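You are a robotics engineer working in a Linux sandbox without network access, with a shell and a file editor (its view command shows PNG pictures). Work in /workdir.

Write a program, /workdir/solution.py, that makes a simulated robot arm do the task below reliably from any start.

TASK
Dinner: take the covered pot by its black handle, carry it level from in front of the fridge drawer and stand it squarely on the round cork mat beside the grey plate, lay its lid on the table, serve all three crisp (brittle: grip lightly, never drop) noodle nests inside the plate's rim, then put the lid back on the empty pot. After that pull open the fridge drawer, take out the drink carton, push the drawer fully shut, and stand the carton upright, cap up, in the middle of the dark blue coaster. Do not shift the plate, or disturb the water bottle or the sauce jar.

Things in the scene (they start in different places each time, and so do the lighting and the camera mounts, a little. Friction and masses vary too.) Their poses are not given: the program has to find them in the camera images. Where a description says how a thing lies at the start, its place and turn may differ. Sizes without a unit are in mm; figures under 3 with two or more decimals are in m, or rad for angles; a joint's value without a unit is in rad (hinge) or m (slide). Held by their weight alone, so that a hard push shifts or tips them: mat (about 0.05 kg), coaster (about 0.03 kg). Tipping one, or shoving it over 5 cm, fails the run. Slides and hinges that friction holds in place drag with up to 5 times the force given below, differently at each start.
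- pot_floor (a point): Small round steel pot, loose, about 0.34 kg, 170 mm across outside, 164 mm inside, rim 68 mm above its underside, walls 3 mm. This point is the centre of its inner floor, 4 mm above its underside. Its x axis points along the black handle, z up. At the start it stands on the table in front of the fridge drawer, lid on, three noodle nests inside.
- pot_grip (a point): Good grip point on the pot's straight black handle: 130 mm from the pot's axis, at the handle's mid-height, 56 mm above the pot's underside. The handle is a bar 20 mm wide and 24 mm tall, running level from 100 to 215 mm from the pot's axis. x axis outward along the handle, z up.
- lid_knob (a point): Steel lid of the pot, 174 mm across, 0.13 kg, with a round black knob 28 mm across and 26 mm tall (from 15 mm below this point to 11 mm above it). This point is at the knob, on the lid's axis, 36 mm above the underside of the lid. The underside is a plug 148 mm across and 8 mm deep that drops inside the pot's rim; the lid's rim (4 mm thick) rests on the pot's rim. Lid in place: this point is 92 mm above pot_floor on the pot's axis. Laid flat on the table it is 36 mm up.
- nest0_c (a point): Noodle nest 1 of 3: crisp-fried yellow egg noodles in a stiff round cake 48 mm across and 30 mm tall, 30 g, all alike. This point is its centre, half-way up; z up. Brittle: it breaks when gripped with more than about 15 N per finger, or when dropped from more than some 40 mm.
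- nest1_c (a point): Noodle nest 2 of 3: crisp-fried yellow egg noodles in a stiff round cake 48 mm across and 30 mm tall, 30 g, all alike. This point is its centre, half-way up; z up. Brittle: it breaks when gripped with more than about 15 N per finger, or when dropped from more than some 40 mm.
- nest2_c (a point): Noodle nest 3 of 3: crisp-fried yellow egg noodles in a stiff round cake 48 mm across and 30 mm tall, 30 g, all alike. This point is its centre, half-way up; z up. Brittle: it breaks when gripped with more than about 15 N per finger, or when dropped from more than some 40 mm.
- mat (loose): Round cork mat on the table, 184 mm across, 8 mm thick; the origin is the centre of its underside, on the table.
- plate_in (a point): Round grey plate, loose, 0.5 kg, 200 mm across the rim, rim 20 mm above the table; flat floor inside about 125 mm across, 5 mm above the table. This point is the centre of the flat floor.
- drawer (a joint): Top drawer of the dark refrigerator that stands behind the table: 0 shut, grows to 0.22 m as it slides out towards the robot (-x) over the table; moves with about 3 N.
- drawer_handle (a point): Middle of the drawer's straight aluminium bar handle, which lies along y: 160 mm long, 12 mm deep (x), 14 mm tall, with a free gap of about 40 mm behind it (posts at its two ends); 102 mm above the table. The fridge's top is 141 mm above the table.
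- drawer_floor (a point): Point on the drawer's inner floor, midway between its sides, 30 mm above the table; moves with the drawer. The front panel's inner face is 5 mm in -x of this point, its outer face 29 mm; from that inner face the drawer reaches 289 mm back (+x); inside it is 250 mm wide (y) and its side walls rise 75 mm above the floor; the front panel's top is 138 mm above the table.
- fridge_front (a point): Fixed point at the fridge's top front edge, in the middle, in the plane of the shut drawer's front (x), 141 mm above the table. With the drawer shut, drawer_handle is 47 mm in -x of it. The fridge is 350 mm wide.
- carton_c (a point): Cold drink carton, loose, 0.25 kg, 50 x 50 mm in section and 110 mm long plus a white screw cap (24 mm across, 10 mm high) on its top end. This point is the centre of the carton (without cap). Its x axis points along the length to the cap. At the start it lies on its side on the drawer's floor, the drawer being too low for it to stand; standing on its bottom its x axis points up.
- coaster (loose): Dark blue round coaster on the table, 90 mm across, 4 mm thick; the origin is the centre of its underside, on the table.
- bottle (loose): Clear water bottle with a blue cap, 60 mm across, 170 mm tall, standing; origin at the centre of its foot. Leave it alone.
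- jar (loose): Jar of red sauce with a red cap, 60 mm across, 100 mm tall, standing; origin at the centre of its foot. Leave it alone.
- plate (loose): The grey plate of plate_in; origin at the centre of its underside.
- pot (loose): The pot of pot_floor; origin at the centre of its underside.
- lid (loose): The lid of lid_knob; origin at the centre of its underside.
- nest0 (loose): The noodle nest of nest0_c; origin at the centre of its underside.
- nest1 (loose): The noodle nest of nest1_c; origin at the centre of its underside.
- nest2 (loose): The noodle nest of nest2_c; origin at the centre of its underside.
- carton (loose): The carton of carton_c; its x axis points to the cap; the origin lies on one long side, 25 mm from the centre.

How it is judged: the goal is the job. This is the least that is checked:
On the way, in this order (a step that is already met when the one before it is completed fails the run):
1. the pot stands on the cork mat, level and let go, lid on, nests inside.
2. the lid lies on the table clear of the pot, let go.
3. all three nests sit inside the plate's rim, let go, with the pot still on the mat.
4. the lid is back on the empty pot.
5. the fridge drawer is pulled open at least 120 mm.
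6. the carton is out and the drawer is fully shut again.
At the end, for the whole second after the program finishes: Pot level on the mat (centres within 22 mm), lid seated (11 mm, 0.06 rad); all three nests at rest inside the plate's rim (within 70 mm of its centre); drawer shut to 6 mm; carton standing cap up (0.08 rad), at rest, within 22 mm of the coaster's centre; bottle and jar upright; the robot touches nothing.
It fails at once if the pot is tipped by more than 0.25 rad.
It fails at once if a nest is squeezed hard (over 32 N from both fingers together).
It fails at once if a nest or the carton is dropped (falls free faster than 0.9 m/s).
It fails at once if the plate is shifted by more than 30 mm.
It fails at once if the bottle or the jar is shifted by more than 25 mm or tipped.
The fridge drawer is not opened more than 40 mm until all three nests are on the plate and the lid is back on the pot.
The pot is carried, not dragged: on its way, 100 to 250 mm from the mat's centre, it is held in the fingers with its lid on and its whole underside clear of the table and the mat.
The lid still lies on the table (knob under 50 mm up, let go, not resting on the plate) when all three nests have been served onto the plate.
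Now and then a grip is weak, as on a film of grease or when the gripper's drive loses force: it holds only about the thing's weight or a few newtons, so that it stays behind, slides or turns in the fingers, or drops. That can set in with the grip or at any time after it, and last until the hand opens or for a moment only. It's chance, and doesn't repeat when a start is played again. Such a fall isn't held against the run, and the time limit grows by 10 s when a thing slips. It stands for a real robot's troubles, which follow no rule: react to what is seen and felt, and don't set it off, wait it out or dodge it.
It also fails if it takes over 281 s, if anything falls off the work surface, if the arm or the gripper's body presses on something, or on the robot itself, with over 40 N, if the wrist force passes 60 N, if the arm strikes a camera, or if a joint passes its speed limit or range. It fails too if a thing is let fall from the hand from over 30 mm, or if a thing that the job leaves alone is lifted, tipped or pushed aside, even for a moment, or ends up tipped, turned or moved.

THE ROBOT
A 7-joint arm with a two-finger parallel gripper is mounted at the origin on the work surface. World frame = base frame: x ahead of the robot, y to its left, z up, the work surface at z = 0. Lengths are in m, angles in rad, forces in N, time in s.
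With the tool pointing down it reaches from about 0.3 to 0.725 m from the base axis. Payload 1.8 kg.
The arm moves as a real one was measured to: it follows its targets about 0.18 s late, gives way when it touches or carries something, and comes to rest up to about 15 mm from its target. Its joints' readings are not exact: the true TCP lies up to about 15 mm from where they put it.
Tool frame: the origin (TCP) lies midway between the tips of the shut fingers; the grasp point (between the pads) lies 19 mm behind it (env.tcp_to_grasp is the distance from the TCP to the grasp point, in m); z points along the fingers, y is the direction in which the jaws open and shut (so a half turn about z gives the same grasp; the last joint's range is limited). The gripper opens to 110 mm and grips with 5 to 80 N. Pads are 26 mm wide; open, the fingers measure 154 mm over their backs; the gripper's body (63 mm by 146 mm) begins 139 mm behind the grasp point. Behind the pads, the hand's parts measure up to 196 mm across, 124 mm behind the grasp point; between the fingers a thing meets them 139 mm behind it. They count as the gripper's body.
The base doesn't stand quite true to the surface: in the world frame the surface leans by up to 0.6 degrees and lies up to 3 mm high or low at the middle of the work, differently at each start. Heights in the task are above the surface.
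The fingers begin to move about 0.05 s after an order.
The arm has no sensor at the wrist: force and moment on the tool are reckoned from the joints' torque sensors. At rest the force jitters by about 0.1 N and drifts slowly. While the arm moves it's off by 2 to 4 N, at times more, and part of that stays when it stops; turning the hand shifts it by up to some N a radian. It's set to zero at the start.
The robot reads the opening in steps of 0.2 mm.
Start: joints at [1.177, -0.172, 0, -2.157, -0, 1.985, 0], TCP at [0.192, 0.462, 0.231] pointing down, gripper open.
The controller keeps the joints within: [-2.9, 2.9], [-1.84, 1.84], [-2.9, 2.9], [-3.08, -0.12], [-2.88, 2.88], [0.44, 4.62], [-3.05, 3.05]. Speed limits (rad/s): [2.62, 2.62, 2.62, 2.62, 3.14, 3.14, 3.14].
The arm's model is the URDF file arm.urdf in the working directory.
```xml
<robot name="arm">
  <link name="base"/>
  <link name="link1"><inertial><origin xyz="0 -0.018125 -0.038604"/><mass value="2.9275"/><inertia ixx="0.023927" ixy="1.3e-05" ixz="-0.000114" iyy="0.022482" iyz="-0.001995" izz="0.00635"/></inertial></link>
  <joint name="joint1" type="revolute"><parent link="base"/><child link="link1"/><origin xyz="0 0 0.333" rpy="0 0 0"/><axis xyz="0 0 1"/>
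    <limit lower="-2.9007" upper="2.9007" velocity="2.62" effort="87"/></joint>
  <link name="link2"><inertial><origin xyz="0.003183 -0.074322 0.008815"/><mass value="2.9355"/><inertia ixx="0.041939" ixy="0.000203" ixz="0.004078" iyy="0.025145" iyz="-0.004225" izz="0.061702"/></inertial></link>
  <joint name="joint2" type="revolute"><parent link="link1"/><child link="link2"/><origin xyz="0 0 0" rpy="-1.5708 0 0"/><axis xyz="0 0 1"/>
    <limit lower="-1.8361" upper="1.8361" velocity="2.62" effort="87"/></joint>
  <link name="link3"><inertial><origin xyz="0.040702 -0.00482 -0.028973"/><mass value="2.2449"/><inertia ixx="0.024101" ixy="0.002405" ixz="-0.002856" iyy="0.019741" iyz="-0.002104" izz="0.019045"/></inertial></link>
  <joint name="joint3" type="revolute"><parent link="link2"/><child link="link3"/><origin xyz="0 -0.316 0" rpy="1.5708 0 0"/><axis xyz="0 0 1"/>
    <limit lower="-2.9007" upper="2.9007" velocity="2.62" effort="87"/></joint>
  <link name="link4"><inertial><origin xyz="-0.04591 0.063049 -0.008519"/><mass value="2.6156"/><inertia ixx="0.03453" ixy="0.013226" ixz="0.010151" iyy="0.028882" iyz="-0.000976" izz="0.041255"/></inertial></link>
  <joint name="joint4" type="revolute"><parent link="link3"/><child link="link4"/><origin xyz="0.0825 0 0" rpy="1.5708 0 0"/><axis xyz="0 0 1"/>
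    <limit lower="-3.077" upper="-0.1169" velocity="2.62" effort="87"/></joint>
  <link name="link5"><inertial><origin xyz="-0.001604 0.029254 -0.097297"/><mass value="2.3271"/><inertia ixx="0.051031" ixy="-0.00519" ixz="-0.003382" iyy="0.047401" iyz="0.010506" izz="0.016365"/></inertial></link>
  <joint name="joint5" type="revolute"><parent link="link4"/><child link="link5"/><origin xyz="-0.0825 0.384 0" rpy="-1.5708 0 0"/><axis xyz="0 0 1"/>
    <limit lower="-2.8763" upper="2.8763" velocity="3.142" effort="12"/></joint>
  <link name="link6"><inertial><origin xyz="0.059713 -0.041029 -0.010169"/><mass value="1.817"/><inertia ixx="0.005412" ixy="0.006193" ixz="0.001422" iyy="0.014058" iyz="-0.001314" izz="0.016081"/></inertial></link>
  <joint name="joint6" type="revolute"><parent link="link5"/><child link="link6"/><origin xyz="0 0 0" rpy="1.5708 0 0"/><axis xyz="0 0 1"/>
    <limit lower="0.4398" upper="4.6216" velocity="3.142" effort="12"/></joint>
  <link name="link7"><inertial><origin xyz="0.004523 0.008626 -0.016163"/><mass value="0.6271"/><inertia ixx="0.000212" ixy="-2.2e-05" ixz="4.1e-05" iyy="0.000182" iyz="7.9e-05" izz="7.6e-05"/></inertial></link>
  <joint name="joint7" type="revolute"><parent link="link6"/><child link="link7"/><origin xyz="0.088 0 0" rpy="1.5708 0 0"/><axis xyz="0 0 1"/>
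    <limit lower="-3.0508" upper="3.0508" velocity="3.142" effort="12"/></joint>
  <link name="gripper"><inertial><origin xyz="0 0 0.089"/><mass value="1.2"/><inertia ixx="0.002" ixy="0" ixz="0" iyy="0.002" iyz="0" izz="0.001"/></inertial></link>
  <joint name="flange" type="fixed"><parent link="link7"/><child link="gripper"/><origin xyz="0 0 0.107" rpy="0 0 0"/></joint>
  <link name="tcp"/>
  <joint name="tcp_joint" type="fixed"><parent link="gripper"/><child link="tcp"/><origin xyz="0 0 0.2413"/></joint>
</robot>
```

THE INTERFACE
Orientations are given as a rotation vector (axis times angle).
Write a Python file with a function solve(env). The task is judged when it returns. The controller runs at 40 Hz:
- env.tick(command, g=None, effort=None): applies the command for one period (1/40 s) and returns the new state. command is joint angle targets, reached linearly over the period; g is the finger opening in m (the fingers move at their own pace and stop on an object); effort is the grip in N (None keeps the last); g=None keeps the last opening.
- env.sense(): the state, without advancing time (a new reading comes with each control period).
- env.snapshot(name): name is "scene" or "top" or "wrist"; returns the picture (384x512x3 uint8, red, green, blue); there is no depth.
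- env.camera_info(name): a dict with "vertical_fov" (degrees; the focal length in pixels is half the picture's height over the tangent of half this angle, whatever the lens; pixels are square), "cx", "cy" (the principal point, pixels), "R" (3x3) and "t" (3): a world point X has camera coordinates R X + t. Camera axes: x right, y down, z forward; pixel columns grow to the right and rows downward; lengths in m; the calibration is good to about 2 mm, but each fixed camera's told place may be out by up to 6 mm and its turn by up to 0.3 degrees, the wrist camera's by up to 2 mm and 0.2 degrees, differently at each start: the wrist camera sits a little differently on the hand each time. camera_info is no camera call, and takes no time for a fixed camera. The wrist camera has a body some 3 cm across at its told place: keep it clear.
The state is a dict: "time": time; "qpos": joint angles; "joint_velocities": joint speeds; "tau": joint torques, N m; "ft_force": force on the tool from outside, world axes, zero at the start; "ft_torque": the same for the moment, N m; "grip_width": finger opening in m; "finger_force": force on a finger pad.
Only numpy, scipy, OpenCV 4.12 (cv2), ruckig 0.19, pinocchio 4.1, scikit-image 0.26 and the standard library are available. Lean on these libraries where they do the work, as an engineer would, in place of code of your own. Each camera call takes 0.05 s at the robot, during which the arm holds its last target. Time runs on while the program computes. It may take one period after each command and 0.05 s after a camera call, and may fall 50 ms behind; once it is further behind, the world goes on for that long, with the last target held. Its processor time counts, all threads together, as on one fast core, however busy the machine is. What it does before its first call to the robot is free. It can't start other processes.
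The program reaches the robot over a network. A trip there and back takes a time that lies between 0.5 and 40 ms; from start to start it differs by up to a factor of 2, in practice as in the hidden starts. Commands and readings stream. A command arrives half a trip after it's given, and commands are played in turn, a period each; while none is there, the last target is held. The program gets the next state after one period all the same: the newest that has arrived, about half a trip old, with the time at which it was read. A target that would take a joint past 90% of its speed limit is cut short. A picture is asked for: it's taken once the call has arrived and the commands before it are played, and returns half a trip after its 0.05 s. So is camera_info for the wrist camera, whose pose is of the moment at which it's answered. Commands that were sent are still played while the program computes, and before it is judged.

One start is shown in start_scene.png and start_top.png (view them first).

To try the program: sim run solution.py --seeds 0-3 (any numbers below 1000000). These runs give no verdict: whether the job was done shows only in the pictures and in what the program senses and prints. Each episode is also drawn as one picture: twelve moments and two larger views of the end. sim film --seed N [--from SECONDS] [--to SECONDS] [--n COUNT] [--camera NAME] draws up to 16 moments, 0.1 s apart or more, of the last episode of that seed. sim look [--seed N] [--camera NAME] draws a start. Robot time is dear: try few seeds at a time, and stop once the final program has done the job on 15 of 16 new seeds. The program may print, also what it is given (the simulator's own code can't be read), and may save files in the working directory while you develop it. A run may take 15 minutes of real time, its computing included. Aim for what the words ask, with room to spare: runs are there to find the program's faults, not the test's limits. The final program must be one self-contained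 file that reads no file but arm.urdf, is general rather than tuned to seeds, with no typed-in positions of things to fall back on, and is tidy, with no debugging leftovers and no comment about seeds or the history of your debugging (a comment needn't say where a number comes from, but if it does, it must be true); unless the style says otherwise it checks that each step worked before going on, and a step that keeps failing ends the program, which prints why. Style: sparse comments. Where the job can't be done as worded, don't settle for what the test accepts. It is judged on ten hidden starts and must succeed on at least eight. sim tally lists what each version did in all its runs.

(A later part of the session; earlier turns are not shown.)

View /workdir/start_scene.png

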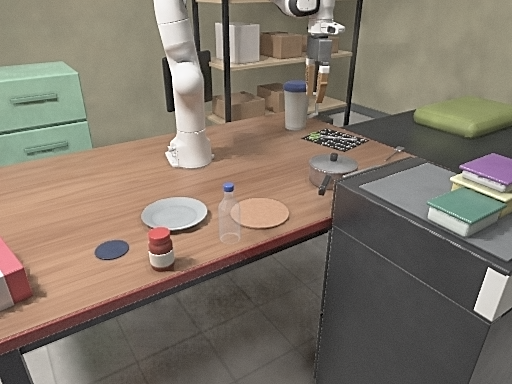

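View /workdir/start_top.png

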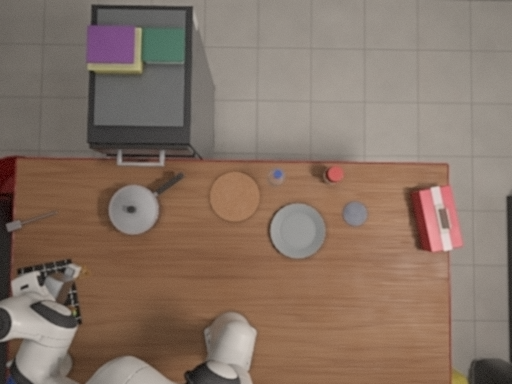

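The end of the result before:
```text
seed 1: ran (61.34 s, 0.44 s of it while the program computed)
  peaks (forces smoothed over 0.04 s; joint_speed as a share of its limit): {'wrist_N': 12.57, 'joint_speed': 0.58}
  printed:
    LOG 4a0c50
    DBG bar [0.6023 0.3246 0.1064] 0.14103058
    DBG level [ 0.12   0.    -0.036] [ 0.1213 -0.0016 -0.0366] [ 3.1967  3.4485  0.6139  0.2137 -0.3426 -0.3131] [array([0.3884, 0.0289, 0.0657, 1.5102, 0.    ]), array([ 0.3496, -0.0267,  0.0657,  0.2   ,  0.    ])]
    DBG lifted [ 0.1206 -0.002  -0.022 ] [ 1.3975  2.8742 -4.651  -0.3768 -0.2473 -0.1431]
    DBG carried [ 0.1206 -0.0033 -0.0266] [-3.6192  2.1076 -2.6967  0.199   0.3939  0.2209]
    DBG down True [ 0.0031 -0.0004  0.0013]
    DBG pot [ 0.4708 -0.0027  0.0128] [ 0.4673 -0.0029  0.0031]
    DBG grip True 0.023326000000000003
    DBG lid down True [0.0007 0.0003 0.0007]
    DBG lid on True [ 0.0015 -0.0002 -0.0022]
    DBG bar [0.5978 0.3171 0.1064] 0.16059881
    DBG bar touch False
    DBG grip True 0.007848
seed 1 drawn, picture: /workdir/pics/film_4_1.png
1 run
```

```bash
cd /workdir; python3 dev/show.py 4a0c50 v; python3 dev/show.py 4a0c50 t 0 32; python3 -c "
import pickle;print(len(pickle.load(open('log/4a0c50.pkl','rb'))['views']))"
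```

View /workdir/m0.png

View /workdir/m1.png

```text
23
```

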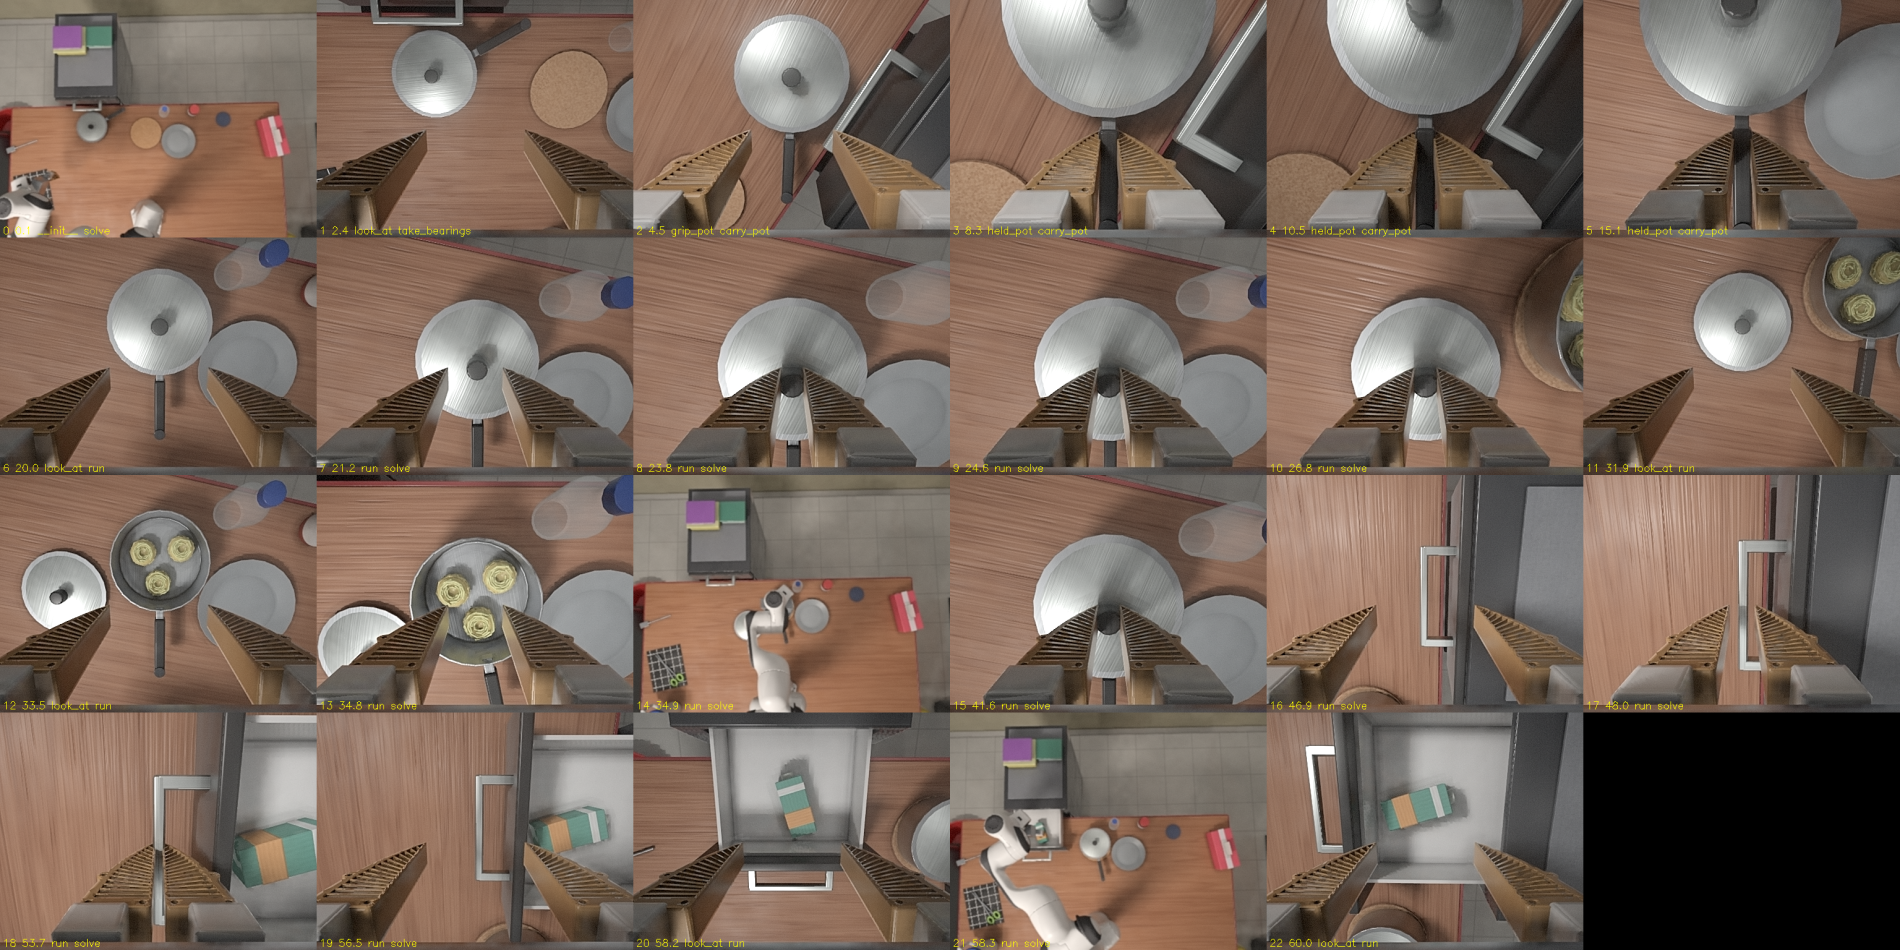

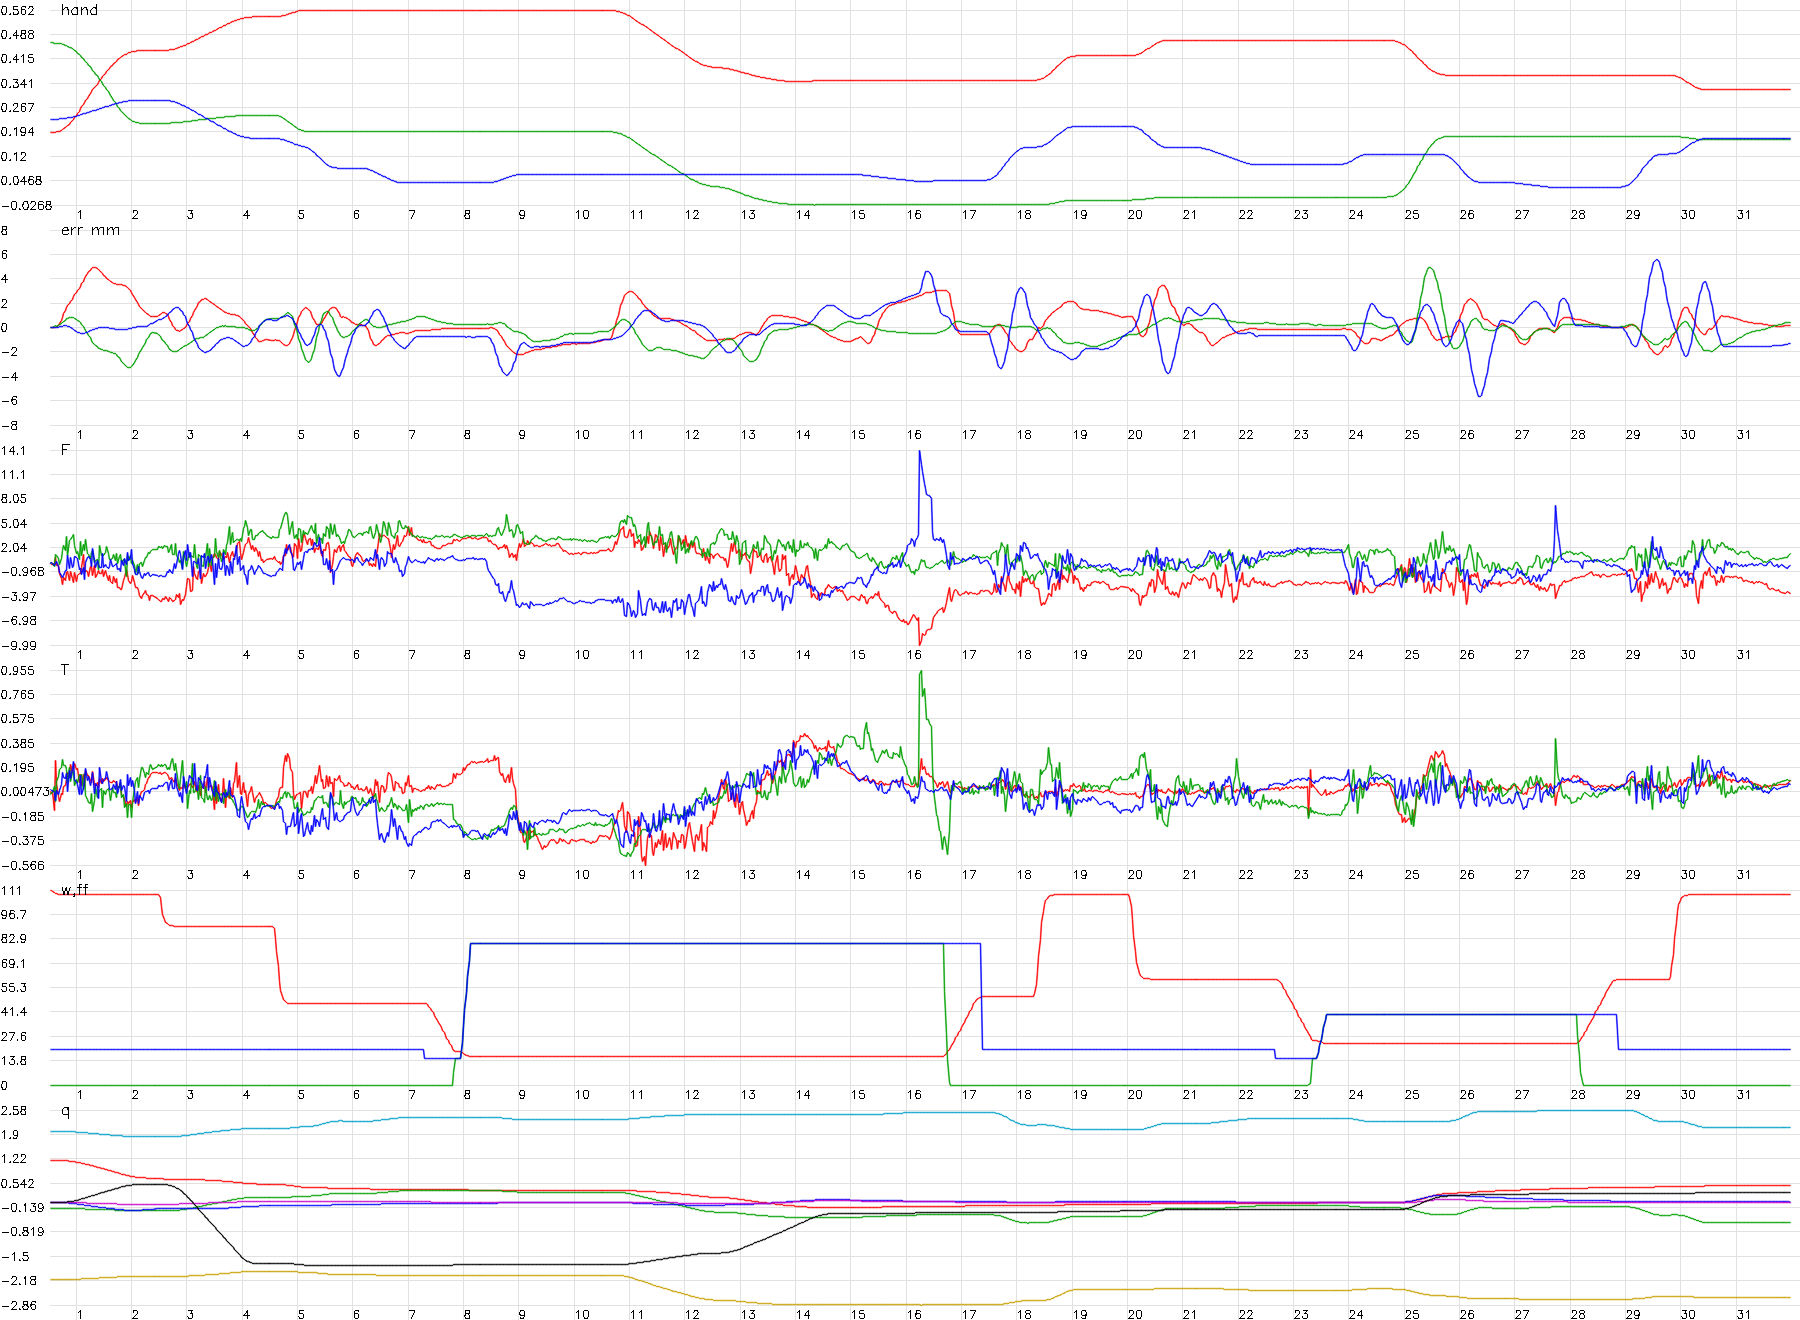

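```bash
cd /workdir; cat > dev/t2.py <<'E'
import sys,pickle,cv2,numpy as np
sys.path.insert(0,'dev'); from plot import plot; from probe2 import fk
L=pickle.load(open(f'log/{sys.argv[1]}.pkl','rb')); T=np.array(L['t']); T=T[(T[:,0]>float(sys.argv[2]))&(T[:,0]<float(sys.argv[3]))]
R=np.array([fk(q)[1] for q in T[:,1:8]]); Ft=np.einsum('nij,ni->nj',R,T[:,16:19]); Tt=np.einsum('nij,ni->nj',R,T[:,19:22])
plot(T[:,0],[('z',T[:,[10,15]]),('pitch',np.c_[R[:,2,0],T[:,12]]),('F tool',Ft),('T tool',Tt),('w',T[:,22].clip(0,.022))],'m1.png',W=1800,H=260)
E
python3 dev/t2.py 4a0c50 7 18; python3 dev/show.py 4a0c50 v "[3,4,5,11,12,13,19,20,22]"
```

View /workdir/m1.png

View /workdir/m0.png

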